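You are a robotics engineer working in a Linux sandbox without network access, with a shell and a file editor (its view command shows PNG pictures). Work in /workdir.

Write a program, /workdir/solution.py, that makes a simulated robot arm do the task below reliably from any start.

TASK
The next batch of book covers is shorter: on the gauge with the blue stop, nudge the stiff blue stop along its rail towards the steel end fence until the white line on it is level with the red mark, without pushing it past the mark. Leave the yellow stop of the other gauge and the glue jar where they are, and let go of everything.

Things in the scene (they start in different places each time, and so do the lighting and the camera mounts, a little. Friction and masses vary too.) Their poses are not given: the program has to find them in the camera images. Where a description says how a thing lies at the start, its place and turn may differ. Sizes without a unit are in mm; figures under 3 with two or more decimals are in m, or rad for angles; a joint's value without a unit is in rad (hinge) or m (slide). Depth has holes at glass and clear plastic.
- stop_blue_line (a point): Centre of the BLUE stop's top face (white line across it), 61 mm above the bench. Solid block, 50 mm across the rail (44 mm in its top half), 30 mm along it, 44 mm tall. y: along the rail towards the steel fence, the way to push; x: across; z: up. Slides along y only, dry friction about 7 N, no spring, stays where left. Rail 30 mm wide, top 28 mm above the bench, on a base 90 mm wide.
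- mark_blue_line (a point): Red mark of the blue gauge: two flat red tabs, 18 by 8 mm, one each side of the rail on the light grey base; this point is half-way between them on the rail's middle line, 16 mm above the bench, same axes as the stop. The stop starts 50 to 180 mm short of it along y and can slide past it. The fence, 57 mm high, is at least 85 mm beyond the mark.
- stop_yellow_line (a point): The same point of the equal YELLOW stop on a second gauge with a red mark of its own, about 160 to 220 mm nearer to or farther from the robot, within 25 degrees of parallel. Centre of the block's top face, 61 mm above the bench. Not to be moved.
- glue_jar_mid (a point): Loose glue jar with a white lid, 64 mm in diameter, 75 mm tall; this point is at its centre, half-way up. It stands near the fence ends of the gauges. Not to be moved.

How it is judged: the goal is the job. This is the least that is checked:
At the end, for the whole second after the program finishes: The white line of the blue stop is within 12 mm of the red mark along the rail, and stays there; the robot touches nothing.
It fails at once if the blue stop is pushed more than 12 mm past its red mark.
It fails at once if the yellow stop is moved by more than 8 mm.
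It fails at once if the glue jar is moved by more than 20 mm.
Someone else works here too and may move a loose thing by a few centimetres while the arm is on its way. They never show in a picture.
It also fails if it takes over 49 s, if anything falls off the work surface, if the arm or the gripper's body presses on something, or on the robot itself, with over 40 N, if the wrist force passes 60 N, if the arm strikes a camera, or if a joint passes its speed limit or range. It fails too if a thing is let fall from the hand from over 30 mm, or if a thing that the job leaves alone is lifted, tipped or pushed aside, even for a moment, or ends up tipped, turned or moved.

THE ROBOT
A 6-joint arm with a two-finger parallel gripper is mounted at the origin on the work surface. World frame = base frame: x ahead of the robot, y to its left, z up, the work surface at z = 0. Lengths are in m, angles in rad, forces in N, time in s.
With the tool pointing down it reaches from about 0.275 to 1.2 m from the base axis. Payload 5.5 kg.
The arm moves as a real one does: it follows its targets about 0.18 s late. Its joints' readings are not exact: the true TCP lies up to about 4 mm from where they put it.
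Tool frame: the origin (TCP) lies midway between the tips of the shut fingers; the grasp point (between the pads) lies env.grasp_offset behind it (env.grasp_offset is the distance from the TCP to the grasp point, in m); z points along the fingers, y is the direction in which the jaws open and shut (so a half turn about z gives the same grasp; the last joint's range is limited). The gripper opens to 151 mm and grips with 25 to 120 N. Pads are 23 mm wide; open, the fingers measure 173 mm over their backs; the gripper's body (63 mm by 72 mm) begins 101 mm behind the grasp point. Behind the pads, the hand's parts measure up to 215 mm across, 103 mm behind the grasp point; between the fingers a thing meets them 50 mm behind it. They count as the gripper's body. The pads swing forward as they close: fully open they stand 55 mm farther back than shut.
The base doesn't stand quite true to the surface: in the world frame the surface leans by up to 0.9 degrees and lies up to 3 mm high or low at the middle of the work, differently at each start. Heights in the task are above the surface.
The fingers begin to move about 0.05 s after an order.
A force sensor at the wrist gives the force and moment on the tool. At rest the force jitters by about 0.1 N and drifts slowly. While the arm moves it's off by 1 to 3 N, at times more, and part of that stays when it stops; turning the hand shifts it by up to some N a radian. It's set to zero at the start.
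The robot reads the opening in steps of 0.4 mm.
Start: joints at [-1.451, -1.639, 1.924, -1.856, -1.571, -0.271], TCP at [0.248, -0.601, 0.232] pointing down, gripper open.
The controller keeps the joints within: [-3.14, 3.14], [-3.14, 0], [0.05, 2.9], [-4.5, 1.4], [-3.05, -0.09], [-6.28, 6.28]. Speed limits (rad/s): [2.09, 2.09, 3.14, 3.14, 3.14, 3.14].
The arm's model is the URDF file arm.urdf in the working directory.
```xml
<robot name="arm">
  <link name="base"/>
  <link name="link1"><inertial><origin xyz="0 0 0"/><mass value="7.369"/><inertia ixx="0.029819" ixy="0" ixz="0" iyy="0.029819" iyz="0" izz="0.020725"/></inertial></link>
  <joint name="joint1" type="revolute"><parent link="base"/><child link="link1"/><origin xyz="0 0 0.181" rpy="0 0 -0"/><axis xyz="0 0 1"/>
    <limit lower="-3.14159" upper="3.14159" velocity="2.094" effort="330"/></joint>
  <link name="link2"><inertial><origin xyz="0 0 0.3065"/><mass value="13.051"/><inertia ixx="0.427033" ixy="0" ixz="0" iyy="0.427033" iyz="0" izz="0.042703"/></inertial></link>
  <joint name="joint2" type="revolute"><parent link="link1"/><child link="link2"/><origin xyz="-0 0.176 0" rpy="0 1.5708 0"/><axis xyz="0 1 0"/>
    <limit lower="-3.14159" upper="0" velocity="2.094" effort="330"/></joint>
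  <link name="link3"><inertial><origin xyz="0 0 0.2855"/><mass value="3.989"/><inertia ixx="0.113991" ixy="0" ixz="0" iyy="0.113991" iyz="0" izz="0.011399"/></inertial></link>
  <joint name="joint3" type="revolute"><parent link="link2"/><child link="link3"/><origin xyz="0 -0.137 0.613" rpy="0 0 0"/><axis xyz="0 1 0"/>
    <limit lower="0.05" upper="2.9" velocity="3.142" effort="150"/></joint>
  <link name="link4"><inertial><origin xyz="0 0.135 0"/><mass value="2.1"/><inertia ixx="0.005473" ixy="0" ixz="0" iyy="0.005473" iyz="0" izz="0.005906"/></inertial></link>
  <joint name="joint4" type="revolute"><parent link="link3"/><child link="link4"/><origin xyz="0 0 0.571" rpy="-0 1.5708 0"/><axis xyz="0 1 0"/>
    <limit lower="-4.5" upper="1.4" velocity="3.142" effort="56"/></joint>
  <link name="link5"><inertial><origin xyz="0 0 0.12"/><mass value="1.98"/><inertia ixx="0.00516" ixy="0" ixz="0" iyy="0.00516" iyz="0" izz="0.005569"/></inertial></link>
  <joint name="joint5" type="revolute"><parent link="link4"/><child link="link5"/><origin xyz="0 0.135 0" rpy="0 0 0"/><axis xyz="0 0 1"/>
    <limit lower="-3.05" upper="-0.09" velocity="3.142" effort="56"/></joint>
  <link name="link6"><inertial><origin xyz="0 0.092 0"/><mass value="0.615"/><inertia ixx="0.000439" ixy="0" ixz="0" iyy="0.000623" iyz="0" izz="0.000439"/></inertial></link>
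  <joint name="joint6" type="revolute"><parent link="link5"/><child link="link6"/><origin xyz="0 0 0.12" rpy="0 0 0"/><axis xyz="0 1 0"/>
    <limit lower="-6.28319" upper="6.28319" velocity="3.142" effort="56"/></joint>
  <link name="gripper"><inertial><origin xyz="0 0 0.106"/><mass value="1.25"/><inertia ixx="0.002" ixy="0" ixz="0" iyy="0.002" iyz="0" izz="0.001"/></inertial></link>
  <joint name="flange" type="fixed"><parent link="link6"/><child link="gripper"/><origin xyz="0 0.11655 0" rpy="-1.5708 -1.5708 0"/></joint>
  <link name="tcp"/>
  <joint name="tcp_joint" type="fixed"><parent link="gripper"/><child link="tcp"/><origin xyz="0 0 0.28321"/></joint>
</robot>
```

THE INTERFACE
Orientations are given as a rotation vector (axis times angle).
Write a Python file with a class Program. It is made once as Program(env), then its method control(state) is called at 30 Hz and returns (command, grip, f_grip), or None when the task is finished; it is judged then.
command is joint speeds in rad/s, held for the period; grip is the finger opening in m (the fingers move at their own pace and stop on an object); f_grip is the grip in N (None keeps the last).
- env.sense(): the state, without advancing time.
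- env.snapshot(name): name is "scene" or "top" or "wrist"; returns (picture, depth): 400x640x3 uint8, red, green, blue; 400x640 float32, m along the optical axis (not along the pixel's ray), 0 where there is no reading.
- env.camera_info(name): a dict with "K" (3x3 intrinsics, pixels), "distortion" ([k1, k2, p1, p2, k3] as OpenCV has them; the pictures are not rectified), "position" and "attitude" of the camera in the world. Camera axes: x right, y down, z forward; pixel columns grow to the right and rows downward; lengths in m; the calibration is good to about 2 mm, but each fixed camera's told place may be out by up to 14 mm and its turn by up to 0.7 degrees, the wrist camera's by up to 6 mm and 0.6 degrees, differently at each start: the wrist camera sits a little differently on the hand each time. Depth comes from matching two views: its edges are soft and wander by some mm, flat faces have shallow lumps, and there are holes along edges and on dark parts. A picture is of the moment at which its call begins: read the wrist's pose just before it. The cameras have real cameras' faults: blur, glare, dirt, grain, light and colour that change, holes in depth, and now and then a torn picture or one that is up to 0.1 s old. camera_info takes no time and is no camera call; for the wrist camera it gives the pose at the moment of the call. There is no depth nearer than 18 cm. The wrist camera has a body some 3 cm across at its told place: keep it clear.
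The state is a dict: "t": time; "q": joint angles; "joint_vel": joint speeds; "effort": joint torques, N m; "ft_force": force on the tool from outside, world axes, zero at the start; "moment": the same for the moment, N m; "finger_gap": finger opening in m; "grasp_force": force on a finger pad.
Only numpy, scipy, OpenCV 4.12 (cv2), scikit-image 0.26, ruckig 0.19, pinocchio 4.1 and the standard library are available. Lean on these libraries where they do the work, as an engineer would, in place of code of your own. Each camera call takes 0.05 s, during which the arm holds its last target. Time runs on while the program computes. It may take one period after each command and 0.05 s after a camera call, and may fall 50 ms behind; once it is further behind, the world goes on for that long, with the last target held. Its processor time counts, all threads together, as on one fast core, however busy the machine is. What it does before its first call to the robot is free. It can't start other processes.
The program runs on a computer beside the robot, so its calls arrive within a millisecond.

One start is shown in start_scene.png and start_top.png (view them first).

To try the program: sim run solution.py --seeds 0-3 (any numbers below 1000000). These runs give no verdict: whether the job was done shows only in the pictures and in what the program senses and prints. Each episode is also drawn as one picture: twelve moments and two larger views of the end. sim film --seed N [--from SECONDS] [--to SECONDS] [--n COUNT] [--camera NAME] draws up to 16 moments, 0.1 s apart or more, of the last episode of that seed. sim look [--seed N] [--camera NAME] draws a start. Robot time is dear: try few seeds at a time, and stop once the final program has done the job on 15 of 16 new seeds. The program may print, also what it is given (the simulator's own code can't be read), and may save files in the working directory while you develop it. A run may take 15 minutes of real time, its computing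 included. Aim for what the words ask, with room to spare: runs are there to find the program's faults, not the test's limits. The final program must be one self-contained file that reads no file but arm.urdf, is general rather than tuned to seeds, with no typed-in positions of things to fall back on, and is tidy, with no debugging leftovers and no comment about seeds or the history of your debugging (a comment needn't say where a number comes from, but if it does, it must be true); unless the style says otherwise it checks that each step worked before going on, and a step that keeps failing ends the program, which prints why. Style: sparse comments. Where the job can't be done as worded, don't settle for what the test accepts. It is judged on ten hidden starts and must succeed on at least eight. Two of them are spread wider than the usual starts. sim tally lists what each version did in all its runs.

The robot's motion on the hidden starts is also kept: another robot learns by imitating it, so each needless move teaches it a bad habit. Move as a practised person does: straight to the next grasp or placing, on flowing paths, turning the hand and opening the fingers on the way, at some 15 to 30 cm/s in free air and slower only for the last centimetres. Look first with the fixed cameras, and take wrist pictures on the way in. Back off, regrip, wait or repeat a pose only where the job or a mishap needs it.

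View /workdir/start_scene.png

View /workdir/start_top.png

```bash
cd /workdir; ls -la; sim --help; nproc; python3 -c "import matplotlib; print(matplotlib.__version__)"
```

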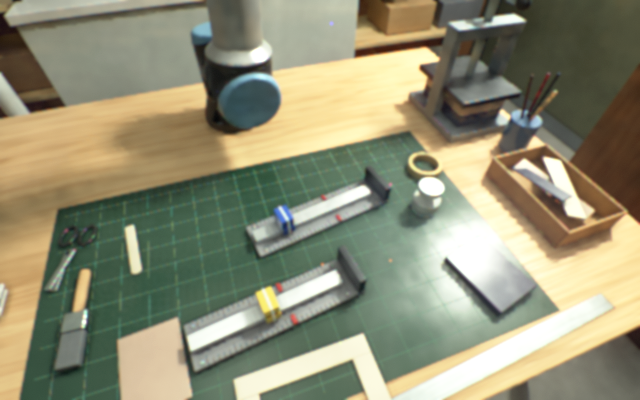

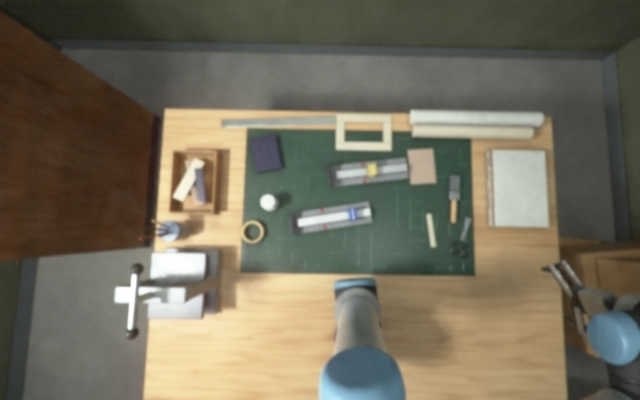

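```text
total 608
drwxr-xr-x  3 agent agent   4096 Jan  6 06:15 .
drwxr-xr-x 23 root  root    4096 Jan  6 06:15 ..
-rw-r--r--  1 agent agent   2863 Jan  1  1970 arm.urdf
drwxr-xr-x  2 agent agent   4096 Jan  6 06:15 pics
-rw-r--r--  1 agent agent 320418 Jan  1  1970 start_scene.png
-rw-r--r--  1 agent agent 279353 Jan  1  1970 start_top.png
usage: sim [-h] {run,look,film,tally} ...

positional arguments:
  {run,look,film,tally}

options:
  -h, --help            show this help message and exit
4
Traceback (most recent call last):
  File "<string>", line 1, in <module>
    import matplotlib; print(matplotlib.__version__)
    ^^^^^^^^^^^^^^^^^
ModuleNotFoundError: No module named 'matplotlib'
```

```bash
cd /workdir; ls pics; for c in run look film tally; do sim $c --help; done; python3 -c "import cv2, pinocchio, ruckig, skimage; print('ok')"
```

```bash
cd /workdir; mkdir -p dev data; cat > dev/grab.py <<'E'
import numpy as np, pickle, time
class Program:
    def __init__(s, env):
        s.env=env
    def control(s, st):
        e=s.env; d={'state':st,'go':e.grasp_offset}
        for n in ['scene','top','wrist']:
            d[n]=(e.camera_info(n),)+tuple(e.snapshot(n))
        d['scene2']=(e.camera_info('scene'),)+tuple(e.snapshot('scene'))
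        print(st, e.grasp_offset, [ (n,d[n][0]) for n in ['scene','top','wrist']], [a for a in dir(e) if a[0]!='_'])
        pickle.dump(d,open('data/start_%d.pkl'%(time.time()*1000),'wb'))
        return None
E
sim run dev/grab.py --seeds 0; ls data pics
```

```text
usage: sim run [-h] [--seeds SEEDS] [--film] program

positional arguments:
  program

options:
  -h, --help     show this help message and exit
  --seeds SEEDS
  --film
usage: sim look [-h] [--seed SEED] [--camera CAMERA]

options:
  -h, --help       show this help message and exit
  --seed SEED
  --camera CAMERA
usage: sim film [-h] [--seed SEED] [--from START] [--to STOP] [--n N]
                [--camera CAMERA]

options:
  -h, --help       show this help message and exit
  --seed SEED
  --from START
  --to STOP
  --n N
  --camera CAMERA
usage: sim tally [-h] [program]

positional arguments:
  program

options:
  -h, --help  show this help message and exit
ok
```

```text
seed 0: ran (1.5 s)
  peaks (forces smoothed over 0.04 s; joint_speed as a share of its limit): {'wrist_N': 0.04, 'joint_speed': 0.0}
  printed:
    {'t': 0.0, 'q': array([-1.45100297, -1.63870145,  1.92420559, -1.8562989 , -1.57079902,
           -0.27100769]), 'joint_vel': array([ 9.31050229e-04, -6.46226166e-04, -2.65820220e-03, -7.54775655e-04,
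           -2.57934949e-03,  4.69398333e-05]), 'effort': array([-2.94589284e-01, -3.97435349e+01, -4.72800255e+01, -4.54466426e+00,
            5.15424787e-03,  2.83391655e-03]), 'ft_force': array([0., 0., 0.]), 'moment': array([-6.93017145e-05, -9.75097264e-04,  5.89846476e-04]), 'grasp_force': 0.0, 'finger_gap': 0.15066} 0.018 [('scene', {'K': array([[334.85714286,   0.        , 323.5       ],
           [  0.        , 334.85714286, 208.64285714],
           [  0.        ,   0.        ,   1.        ]]), 'distortion': array([-0.0303,  0.    ,  0.    ,  0.    ,  0.    ]), 'position': array([ 0.95360673, -0.07700245,  0.66019406]), 'attitude': array([-2.09580365, -1.40006795,  0.48252653])}), ('top', {'K': array([[289.35555556,   0.        , 334.23333333],
           [  0.        , 289.35555556, 202.58888889],
           [  0.        ,   0.        ,   1.        ]]), 'distortion': array([0., 0., 0., 0., 0.]), 'position': array([0.45066435, 0.09620557, 1.2173453 ]), 'attitude': array([-2.16569712,  2.19468375, -0.07467508])}), ('wrist', {'K': array([[604.8,   0. , 310.6],
           [  0. , 604.8, 207.8],
           [  0. ,   0. ,   1. ]]), 'distortion': array([0.0177, 0.    , 0.    , 0.    , 0.    ]), 'position': array([ 0.29422874, -0.6742223 ,  0.45513592]), 'attitude': array([ 0.59179878, -2.98396707, -0.48545999])})] ['Unreachable', 'camera_info', 'grasp_offset', 'sense', 'snapshot']
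1 run
data:
start_1799216157571.pkl

pics:
```

```bash
cd /workdir; sed -i '/print(st/d' dev/grab.py; sim run dev/grab.py --seeds 1-11 | grep -c ran; i=0; for f in $(ls data/start_*.pkl); do mv $f data/s$i.pkl; i=$((i+1)); done; ls data pics
cat > dev/v.py <<'E'
import pickle,cv2,numpy as np
from scipy.spatial.transform import Rotation as R
D=[pickle.load(open(f'data/s{i}.pkl','rb')) for i in range(12)]
for n in ['scene','top']:
    ims=[d[n][1][...,::-1] for d in D]
    cv2.imwrite(f'pics/all_{n}.png',np.vstack([np.hstack(ims[i*3:i*3+3]) for i in range(4)]))
for d in D: print([ (d[n][0]['position'].round(3), d[n][0]['K'][0,0].round()) for n in ['scene','top','wrist']])
import pinocchio as pin
m=pin.buildModelFromUrdf('arm.urdf');dd=m.createData()
for d in D[:3]:
    pin.framesForwardKinematics(m,dd,d['state']['q']);T=dd.oMf[m.getFrameId('tcp')]
    c=d['wrist'][0]
    print(T.rotation.round(3),T.rotation.T@(c['position']-T.translation),(T.rotation.T@R.from_rotvec(c['attitude']).as_matrix()).round(3))
cv2.imwrite('pics/w.png',D[0]['wrist'][1][...,::-1])
E
python3 dev/v.py
```

```text
11
data:
s0.pkl
s1.pkl
s10.pkl
s11.pkl
s2.pkl
s3.pkl
s4.pkl
s5.pkl
s6.pkl
s7.pkl
s8.pkl
s9.pkl

pics:
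[(array([ 0.954, -0.077,  0.66 ]), np.float64(335.0)), (array([0.451, 0.096, 1.217]), np.float64(289.0)), (array([ 0.294, -0.674,  0.455]), np.float64(605.0))]
[(array([ 0.974, -0.048,  0.645]), np.float64(335.0)), (array([0.436, 0.109, 1.233]), np.float64(289.0)), (array([ 0.294, -0.674,  0.455]), np.float64(605.0))]
[(array([ 0.968, -0.066,  0.636]), np.float64(335.0)), (array([0.438, 0.12 , 1.243]), np.float64(289.0)), (array([ 0.294, -0.674,  0.455]), np.float64(605.0))]
[(array([ 0.967, -0.09 ,  0.608]), np.float64(335.0)), (array([0.438, 0.121, 1.231]), np.float64(289.0)), (array([ 0.294, -0.674,  0.455]), np.float64(605.0))]
[(array([ 0.962, -0.075,  0.642]), np.float64(335.0)), (array([0.435, 0.111, 1.239]), np.float64(289.0)), (array([ 0.294, -0.674,  0.455]), np.float64(605.0))]
[(array([ 0.964, -0.087,  0.638]), np.float64(335.0)), (array([0.437, 0.113, 1.219]), np.float64(289.0)), (array([ 0.294, -0.674,  0.455]), np.float64(605.0))]
[(array([ 0.941, -0.09 ,  0.617]), np.float64(335.0)), (array([0.409, 0.091, 1.216]), np.float64(289.0)), (array([ 0.294, -0.674,  0.455]), np.float64(605.0))]
[(array([ 0.964, -0.072,  0.648]), np.float64(335.0)), (array([0.474, 0.102, 1.231]), np.float64(289.0)), (array([ 0.294, -0.674,  0.455]), np.float64(605.0))]
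[(array([ 0.995, -0.067,  0.612]), np.float64(335.0)), (array([0.465, 0.124, 1.232]), np.float64(289.0)), (array([ 0.294, -0.674,  0.455]), np.float64(605.0))]
[(array([ 0.963, -0.063,  0.637]), np.float64(335.0)), (array([0.477, 0.096, 1.243]), np.float64(289.0)), (array([ 0.294, -0.674,  0.455]), np.float64(605.0))]
[(array([ 0.962, -0.057,  0.624]), np.float64(335.0)), (array([0.455, 0.128, 1.238]), np.float64(289.0)), (array([ 0.294, -0.674,  0.455]), np.float64(605.0))]
[(array([ 0.943, -0.05 ,  0.639]), np.float64(335.0)), (array([0.422, 0.115, 1.24 ]), np.float64(289.0)), (array([ 0.294, -0.674,  0.455]), np.float64(605.0))]
[[ 0.381 -0.925 -0.   ]
 [-0.925 -0.381  0.   ]
 [-0.     0.    -1.   ]] [ 0.08545566 -0.01522519 -0.2231296 ] [[ 0.001 -0.949 -0.317]
 [ 1.     0.001 -0.001]
 [ 0.001 -0.317  0.949]]
[[ 0.381 -0.925 -0.   ]
 [-0.925 -0.381  0.   ]
 [-0.     0.    -1.   ]] [ 0.0854508  -0.01522383 -0.22312338] [[ 0.001 -0.949 -0.317]
 [ 1.     0.001 -0.001]
 [ 0.001 -0.317  0.949]]
[[ 0.381 -0.925 -0.   ]
 [-0.925 -0.381  0.   ]
 [-0.     0.    -1.   ]] [ 0.08545982 -0.01522184 -0.22311722] [[ 0.001 -0.949 -0.317]
 [ 1.     0.001 -0.001]
 [ 0.001 -0.317  0.949]]
```

View /workdir/pics/all_scene.png

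View /workdir/pics/all_top.png

View /workdir/pics/w.png

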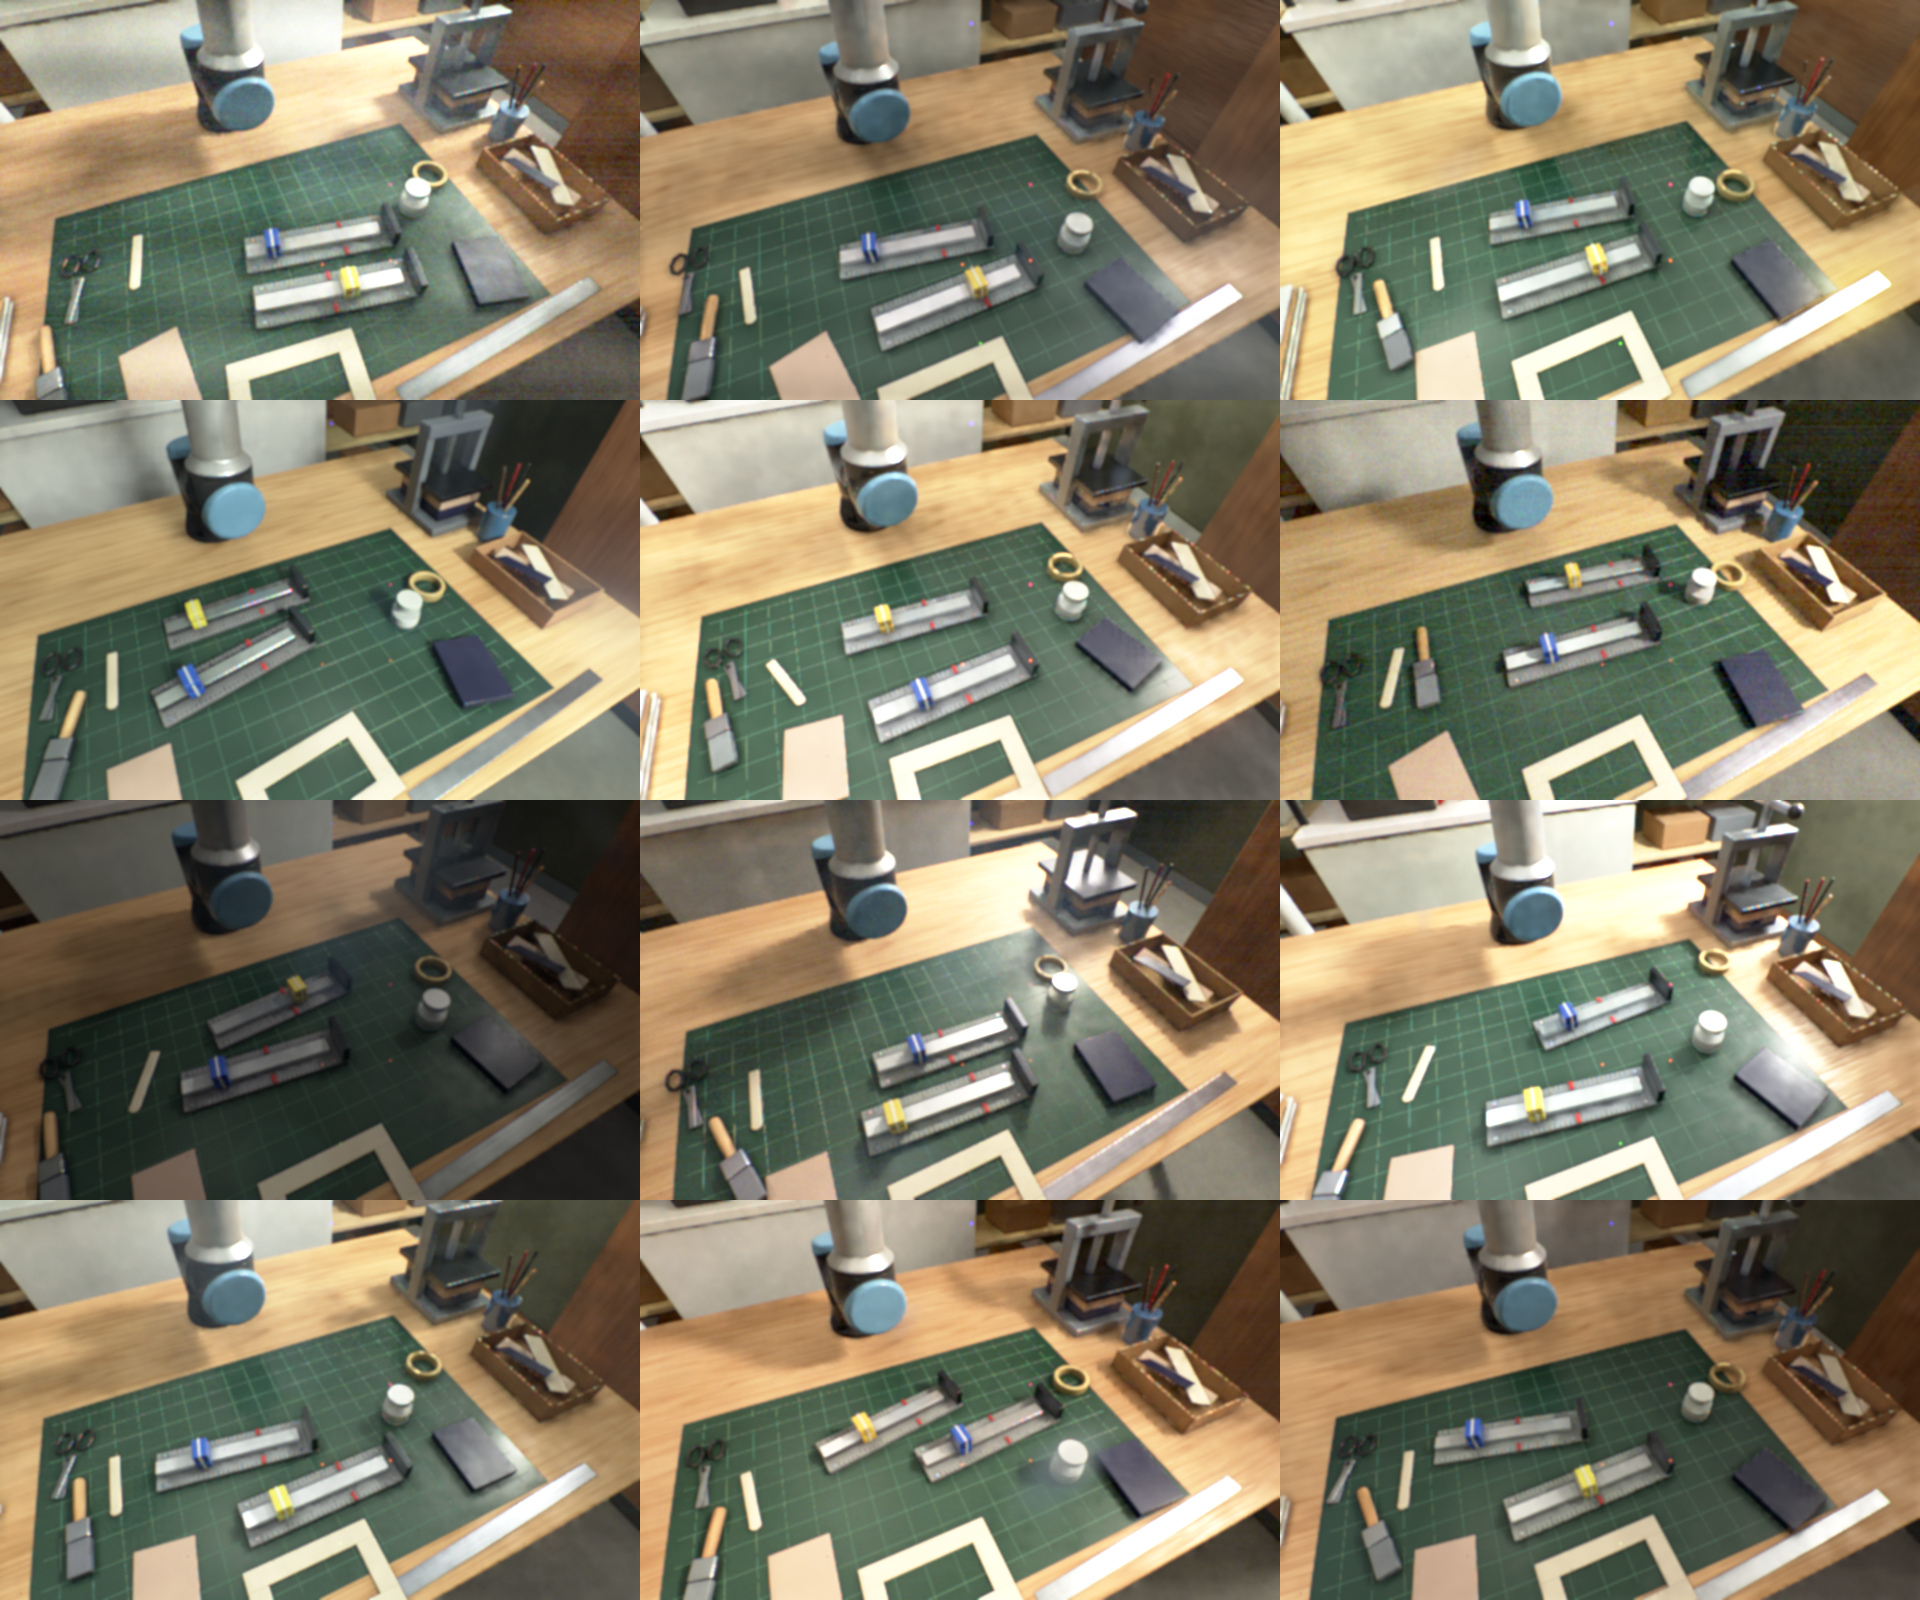

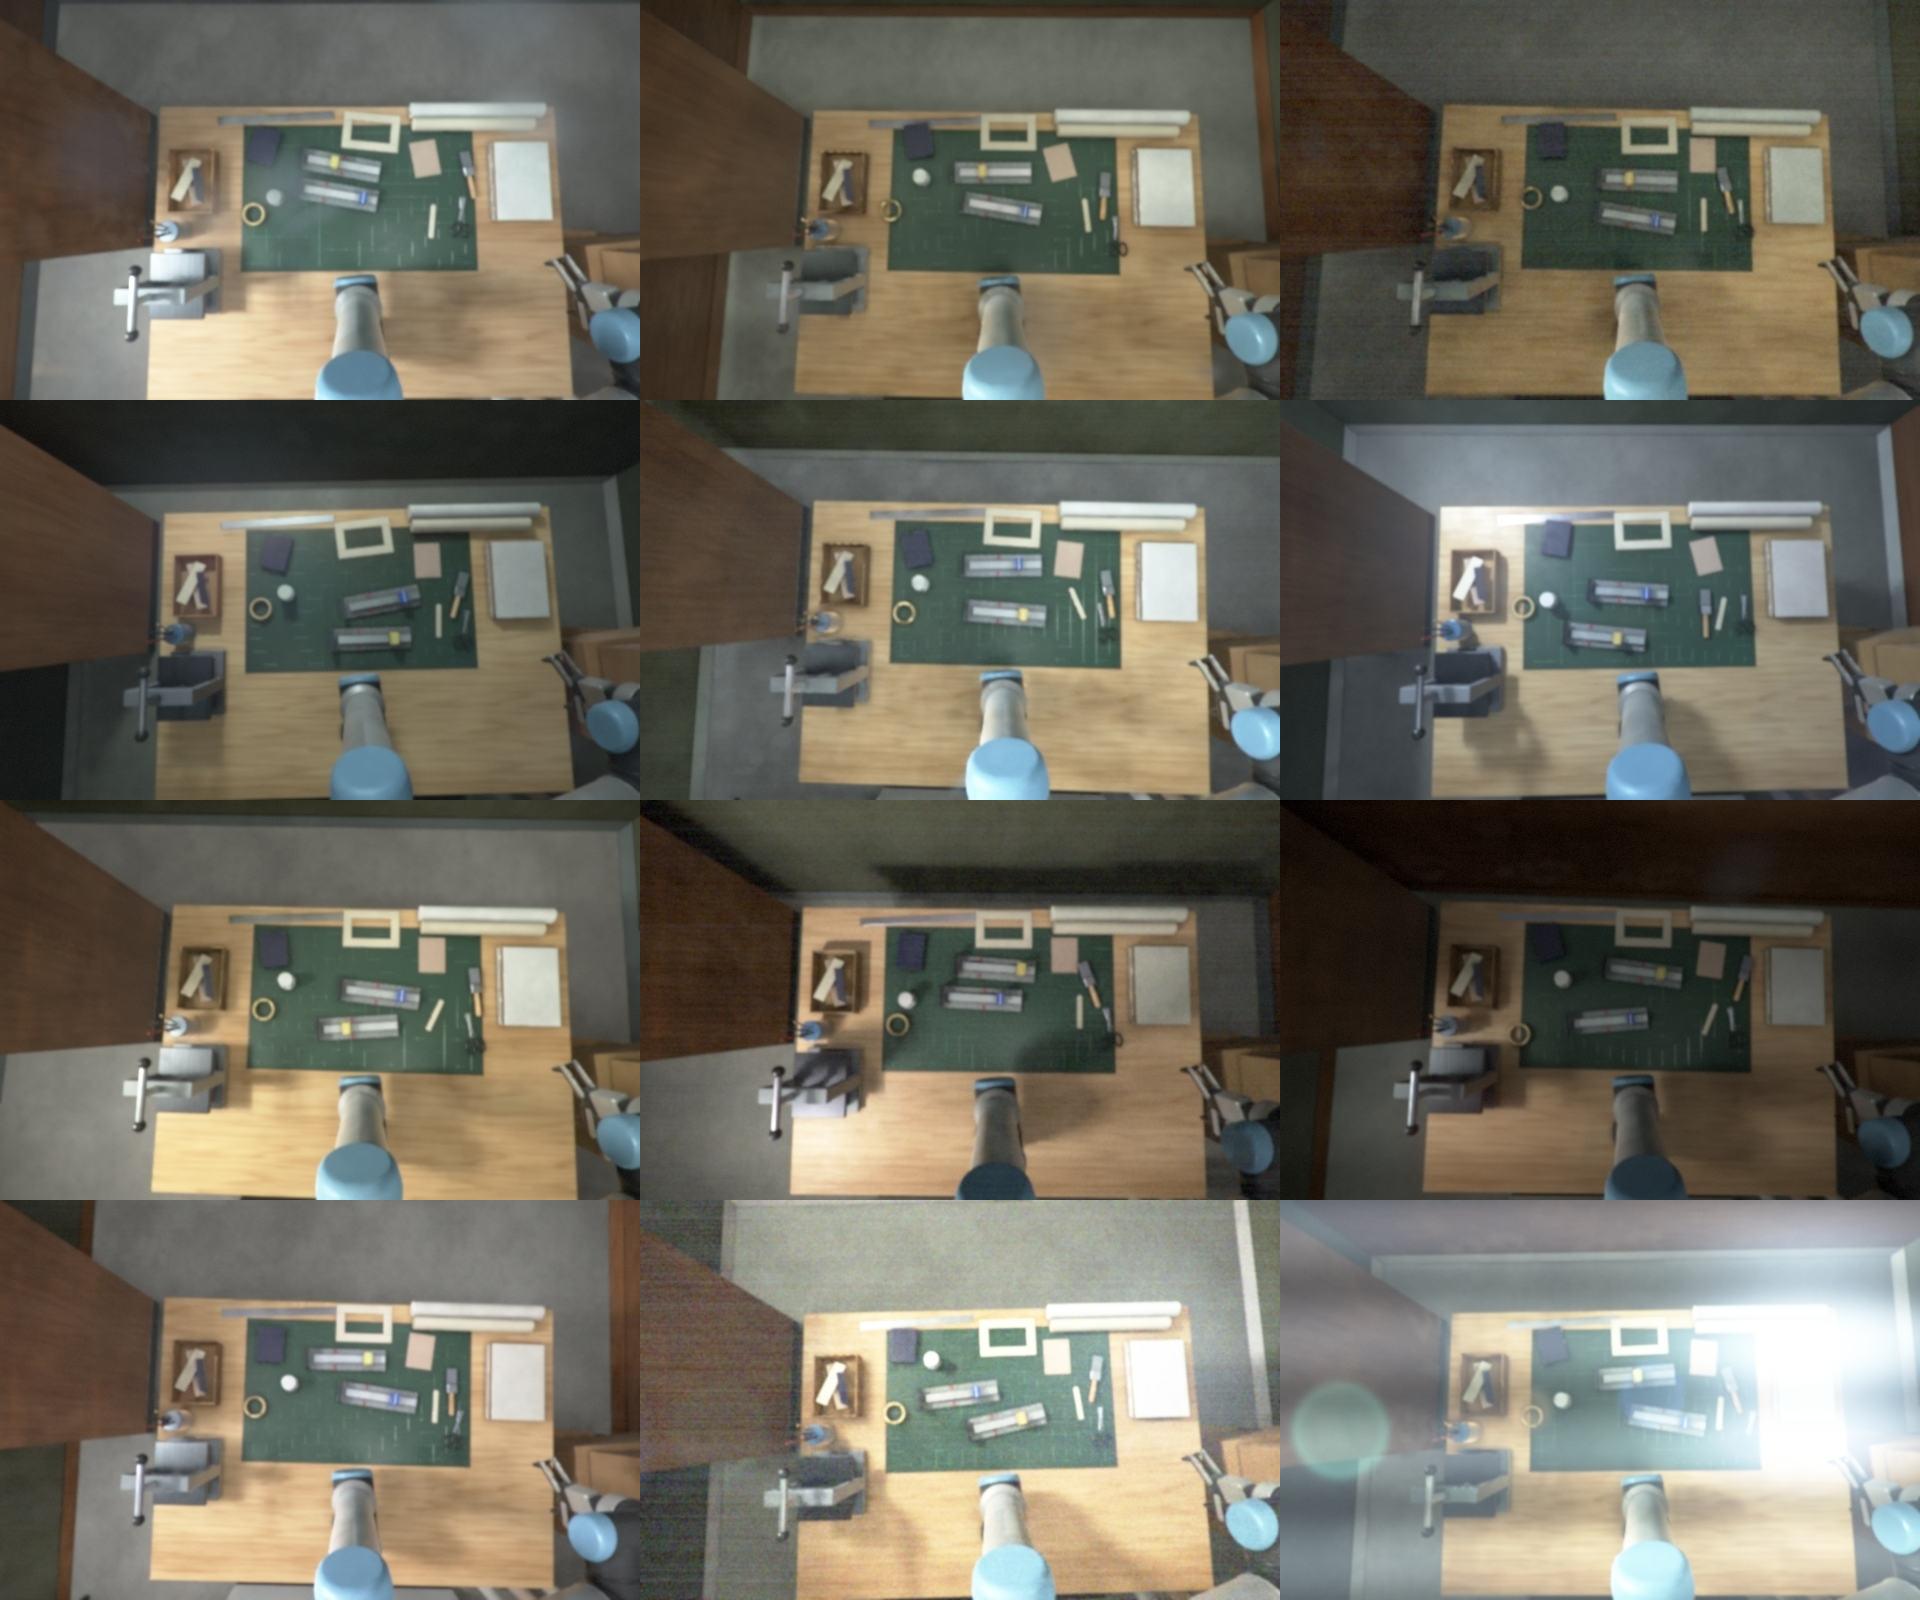

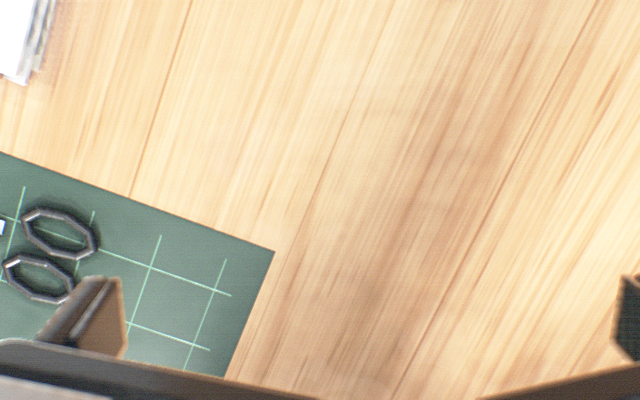

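```bash
cd /workdir; cat > dev/v2.py <<'E'
import pickle,cv2,numpy as np
from scipy.spatial.transform import Rotation as R
rows=[]
for i in [0,3,6,10]:
    d=pickle.load(open(f'data/s{i}.pkl','rb')); row=[]
    for n in ['scene','top']:
        c,im,dep=d[n]; Rm=R.from_rotvec(c['attitude']).as_matrix()
        v,u=np.mgrid[:400,:640]
        xy=cv2.undistortPoints(np.stack([u,v],-1).reshape(-1,1,2).astype('f4'),c['K'],c['distortion']).reshape(400,640,2)
        P=(np.dstack([xy,np.ones((400,640))])*dep[...,None])@Rm.T+c['position']
        X,Y=np.meshgrid(np.arange(.3,.8,.00125),np.arange(-.25,.35,.00125),indexing='ij')
        uv=cv2.projectPoints(((np.stack([X,Y,X*0+.016],-1).reshape(-1,3)-c['position'])@Rm),np.zeros(3),np.zeros(3),c['K'],c['distortion'])[0].reshape(*X.shape,2).astype('f4')
        h=cv2.applyColorMap(np.clip((P[...,2]+.02)/.1*255,0,255).astype('u1'),cv2.COLORMAP_TURBO);h[dep==0]=0
        row+= [cv2.remap(im[...,::-1].copy(),uv,None,cv2.INTER_CUBIC),cv2.remap(h,uv,None,cv2.INTER_NEAREST)]
    rows.append(np.hstack(row))
cv2.imwrite('pics/o.png',np.vstack(rows))
E
python3 dev/v2.py
```

View /workdir/pics/o.png

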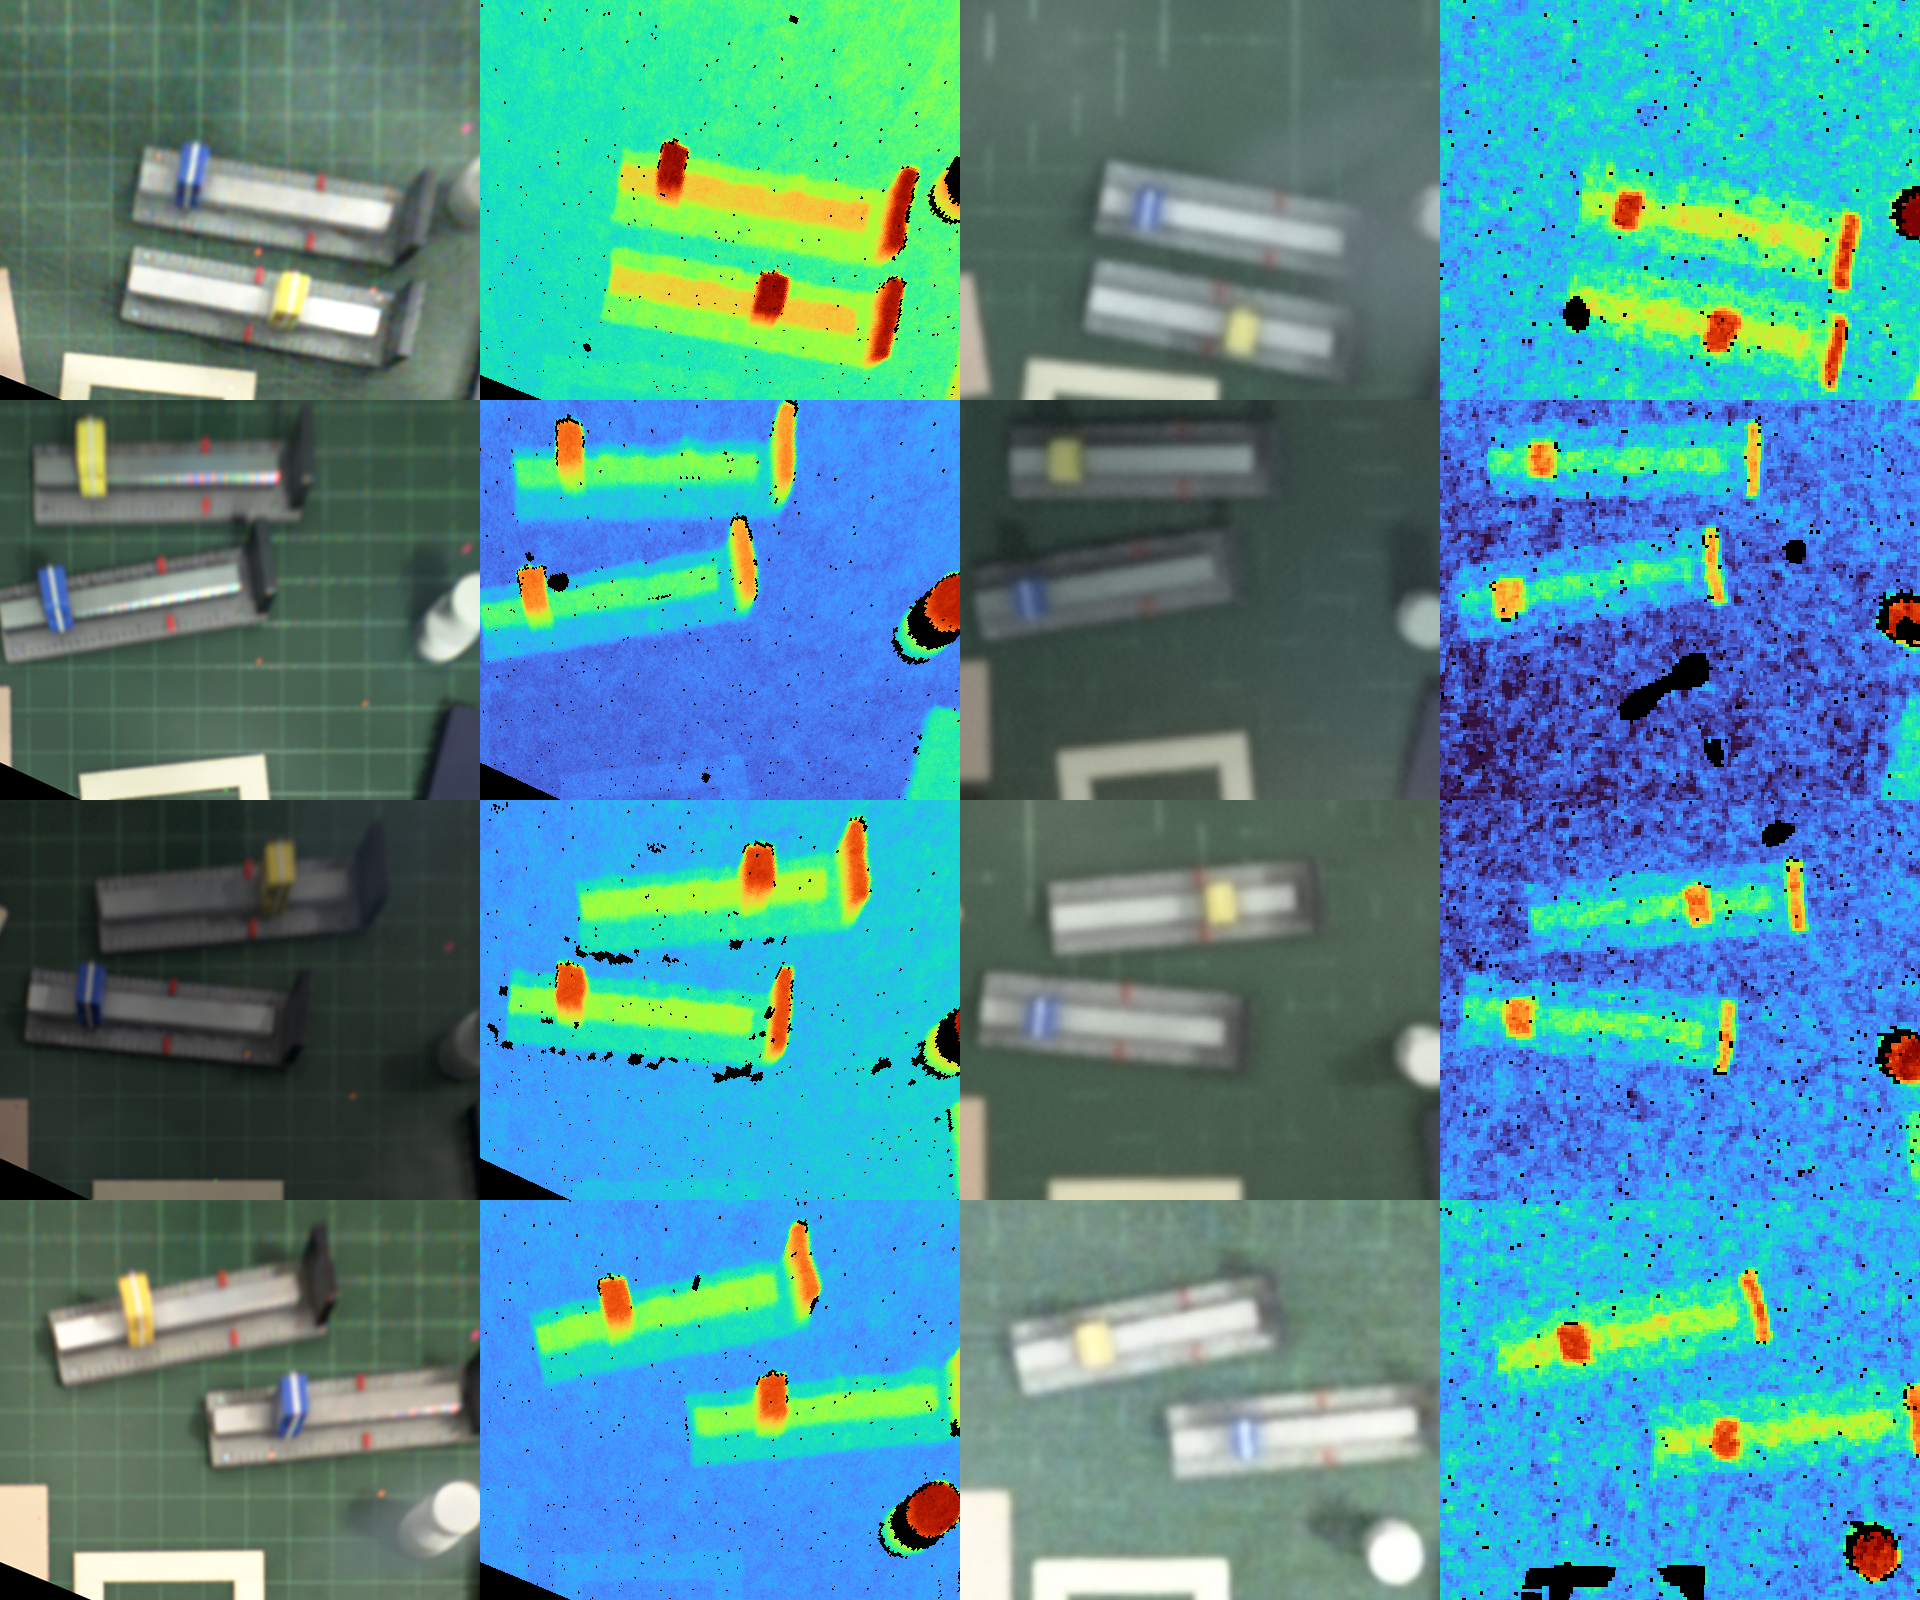

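```bash
cd /workdir; cat > dev/per.py <<'E'
import cv2, numpy as np
from scipy.spatial.transform import Rotation
STOP_TOP, TAB_TOP, TAB_SIDE = 0.061, 0.016, 0.036
class View:
    def __init__(s, cam, picture, depth):
        s.K, s.dist, s.origin = cam["K"], cam["distortion"], np.asarray(cam["position"])
        s.R = Rotation.from_rotvec(cam["attitude"]).as_matrix()
        s.rgb = cv2.GaussianBlur(picture, (0,0), 0.8).astype(np.float32); s.depth = depth
        v,u = np.mgrid[4:400:8, 4:640:8].reshape(2,-1)
        p = s.points(u,v)
        p = p[(abs(p[:,2])<0.045)&(np.hypot(p[:,0],p[:,1])<1.0)]
        n,e = np.histogram(p[:,2],np.arange(-.045,.046,.003))
        s.plane=np.array([0,0,e[np.convolve(n,[1,1,1],'same').argmax()]+.0015])
        A=np.c_[p[:,:2],np.ones(len(p))]
        for band in (.010,.007,.005,.004):
            k=abs(A@s.plane-p[:,2])<band
            s.plane=np.linalg.lstsq(A[k],p[k,2],rcond=None)[0]
    def rays(s,u,v):
        xy=cv2.undistortPoints(np.c_[u,v].astype(np.float32)[:,None],s.K,s.dist)[:,0]
        return np.c_[xy,np.ones(len(xy))]@s.R.T
    def points(s,u,v):
        d=s.depth[v,u]
        return (s.origin+s.rays(u,v)*d[:,None])[d>0]
    def height(s,p): return p[...,2]-p[...,:2]@s.plane[:2]-s.plane[2]
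    def on_level(s,u,v,h):
        r=s.rays(u,v)
        return s.origin+r*((h-s.height(s.origin))/(r[:,2]-r[:,:2]@s.plane[:2]))[:,None]
    def blobs(s,mask,least):
        n,lab,st,_=cv2.connectedComponentsWithStats(mask.astype(np.uint8))
        for i in np.flatnonzero(st[1:,4]>=least)+1:
            x,y,w,h,_=st[i]; v,u=np.nonzero(lab[y:y+h,x:x+w]==i)
            yield u+x,v+y
def find(view):
    r,g,b=cv2.split(view.rgb)
    blue=(b-np.maximum(r,g))/(b+15); red=(r-np.maximum(g,b))/(r+15)
    m=cv2.morphologyEx((blue>.2).astype('u1'),cv2.MORPH_CLOSE,np.ones((7,7)))
    out=[]
    for u,v in view.blobs(m,25):
        p=view.points(u,v);h=view.height(p)
        if len(p)<10 or not .045<np.percentile(h,85)<.07: continue
        c=p[h>.052].mean(0)
        best=None
        T=[]
        for u,v in view.blobs(red>.12,4):
            q=view.on_level([u.mean()],[v.mean()],TAB_TOP)[0]
            if len(u)<300 and np.linalg.norm((q-c)[:2])<.25: T.append((q,len(u),red[v,u].max()))
        for i,a in enumerate(T):
            for bb in T[:i]:
                mid=(a[0]+bb[0])/2;d=(mid-c)[:2];w=(a[0]-bb[0])[:2]
                sk=d@w/np.linalg.norm(w)
                if abs(np.linalg.norm(w)-.072)<.01 and abs(sk)<.02: out.append((c,mid,np.linalg.norm(w),sk,a[1:],bb[1:],blue[v,u].max()))
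    return out
E
cat > dev/t1.py <<'E'
import pickle,time;from per import *
np.set_printoptions(precision=4,suppress=True)
for i in range(12):
    d=pickle.load(open(f'data/s{i}.pkl','rb'))
    for n in ['scene','scene2','top']:
        t=time.time();V=View(*d[n]);o=find(V);print(i,n,V.plane,round(time.time()-t,3))
        for a in o: print('    ',a[0],a[1],np.array([np.linalg.norm((a[1]-a[0])[:2]),a[2],a[3]]),np.array(a[4]+a[5]))
E
python3 dev/t1.py
```

```text
0 scene [-0.0067  0.0165  0.0199] 0.032
     [ 0.5496 -0.0169  0.0756] [0.5756 0.1377 0.0343] [ 0.1568  0.072  -0.0027] [52.      0.4483 35.      0.4171]
0 scene2 [-0.0066  0.0169  0.0198] 0.019
     [ 0.5501 -0.0169  0.0751] [0.5754 0.1376 0.0343] [ 0.1566  0.0716 -0.0031] [53.      0.4633 36.      0.4167]
0 top [-0.0019  0.0097  0.0086] 0.014
1 scene [-0.0134 -0.0023  0.0211] 0.016
     [ 0.5079 -0.0853  0.0733] [0.5269 0.0673 0.0299] [ 0.1538  0.0728 -0.0039] [51.      0.4722 41.      0.4847]
1 scene2 [-0.0133 -0.0024  0.021 ] 0.014
     [ 0.5077 -0.0848  0.0738] [0.5268 0.0673 0.0298] [ 0.1534  0.0728 -0.0037] [51.      0.4734 41.      0.4847]
1 top [-0.0104 -0.0015 -0.0018] 0.007
2 scene [ 0.0042  0.0212 -0.0069] 0.012
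     [ 0.461  -0.0622  0.0531] [0.4741 0.0514 0.0122] [ 0.1143  0.0727 -0.0033] [44.      0.4559 31.      0.4368]
2 scene2 [ 0.0043  0.0212 -0.0069] 0.013
     [ 0.4592 -0.0614  0.0533] [0.4741 0.0514 0.0123] [ 0.1138  0.0726 -0.0013] [45.      0.4554 31.      0.4386]
2 top [0.0082 0.0114 0.0019] 0.004
3 scene [-0.0088  0.0048 -0.    ] 0.027
     [ 0.5641 -0.178   0.0536] [ 0.539  -0.0423  0.0111] [ 0.138   0.0732 -0.0027] [68.      0.5388 58.      0.5469]
3 scene2 [-0.0087  0.0048  0.    ] 0.032
     [ 0.5643 -0.1778  0.0532] [ 0.539  -0.0424  0.0111] [ 0.1378  0.0735 -0.0029] [67.      0.5385 57.      0.5412]
3 top [-0.0122  0.0079 -0.0012] 0.007
4 scene [ 0.0192  0.0003 -0.0161] 0.019
     [ 0.6836 -0.0435  0.0562] [0.6782 0.0401 0.0129] [ 0.0838  0.0727 -0.003 ] [76.      0.484  61.      0.4829]
4 scene2 [ 0.0193  0.0002 -0.0161] 0.017
     [ 0.6828 -0.0436  0.0561] [0.6782 0.0401 0.013 ] [ 0.0838  0.0727 -0.0022] [76.      0.4859 61.      0.4855]
4 top [ 0.012  -0.0032 -0.0004] 0.004
5 scene [-0.0039  0.0077  0.0056] 0.028
     [ 0.5704 -0.0295  0.0625] [0.5751 0.0803 0.02  ] [ 0.1099  0.0729 -0.0029] [64.      0.5419 48.      0.5227]
5 scene2 [-0.0037  0.0078  0.0056] 0.084
     [0.3223 0.6555 0.0663] [0.3931 0.4836 0.0239] [ 0.1859  0.0686 -0.014 ] [16.      0.1423 12.      0.146 ]
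     [ 0.5703 -0.0292  0.0623] [0.5752 0.0804 0.0201] [ 0.1096  0.0732 -0.0034] [65.      0.5268 47.      0.4954]
5 top [-0.0004  0.0132 -0.0066] 0.007
6 scene [0.0014 0.0154 0.0029] 0.01
     [ 0.5642 -0.1342  0.0612] [ 0.5711 -0.0384  0.0191] [ 0.096   0.0728 -0.0027] [81.      0.5565 58.      0.5455]
6 scene2 [0.0016 0.0154 0.0028] 0.015
     [ 0.5642 -0.1351  0.0607] [ 0.5712 -0.0384  0.0191] [ 0.097   0.0731 -0.0026] [79.      0.5565 58.      0.5455]
6 top [ 0.0147  0.0108 -0.0144] 0.016
7 scene [-0.0045  0.0039  0.0063] 0.015
     [ 0.5638 -0.0003  0.063 ] [0.5629 0.0661 0.0201] [ 0.0664  0.0732 -0.0031] [71.      0.4934 46.      0.4344]
     [ 0.5638 -0.0003  0.063 ] [ 0.6689 -0.1039  0.0189] [ 0.1476  0.065  -0.0105] [4.     0.1263 8.     0.1589]
7 scene2 [-0.0045  0.0037  0.0064] 0.019
     [ 0.5648 -0.0004  0.0631] [0.5629 0.0661 0.0201] [ 0.0665  0.0733 -0.0045] [71.      0.5023 47.      0.4409]
7 top [-0.006  -0.0048  0.0107] 0.01
8 scene [ 0.0028 -0.0095 -0.0079] 0.013
     [0.4815 0.029  0.0526] [0.4674 0.1271 0.0082] [ 0.0991  0.0748 -0.004 ] [46.      0.438  32.      0.4297]
8 scene2 [ 0.0029 -0.0097 -0.008 ] 0.019
     [0.4803 0.0282 0.0534] [0.4675 0.1271 0.0082] [ 0.0997  0.0751 -0.0027] [47.      0.438  32.      0.4274]
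8 top [-0.0042 -0.0024  0.0061] 0.006
9 scene [-0.0034  0.0109  0.0059] 0.013
     [ 0.5386 -0.1389  0.0626] [ 0.552  -0.021   0.0198] [ 0.1187  0.0727 -0.0032] [64.      0.5068 42.      0.4947]
9 scene2 [-0.0034  0.0106  0.0059] 0.013
     [ 0.5389 -0.1394  0.0625] [ 0.552  -0.021   0.0198] [ 0.1191  0.0727 -0.0036] [64.      0.5022 42.      0.487 ]
9 top [-0.0111  0.0123  0.0021] 0.013
10 scene [-0.0052  0.0033  0.0029] 0.017
     [0.5771 0.1034 0.0603] [0.5649 0.2041 0.0166] [ 0.1015  0.0727 -0.0017] [60.      0.4817 49.      0.495 ]
10 scene2 [-0.0051  0.0032  0.0029] 0.014
     [0.5771 0.104  0.0595] [0.5649 0.2041 0.0167] [ 0.1008  0.0726 -0.0018] [60.      0.4771 49.      0.49  ]
10 top [-0.0067 -0.0062  0.0076] 0.005
11 scene [ 0.002  -0.0079 -0.0046] 0.011
     [ 0.4518 -0.1708  0.0567] [ 0.4634 -0.0827  0.013 ] [ 0.0889  0.0746 -0.0028] [52.      0.4945 38.      0.4605]
11 scene2 [ 0.0019 -0.0076 -0.0045] 0.011
     [ 0.4521 -0.1701  0.0576] [ 0.4635 -0.0826  0.013 ] [ 0.0882  0.0748 -0.0028] [53.      0.4919 38.      0.4557]
11 top [ 0.0003 -0.0057  0.0014] 0.005
```

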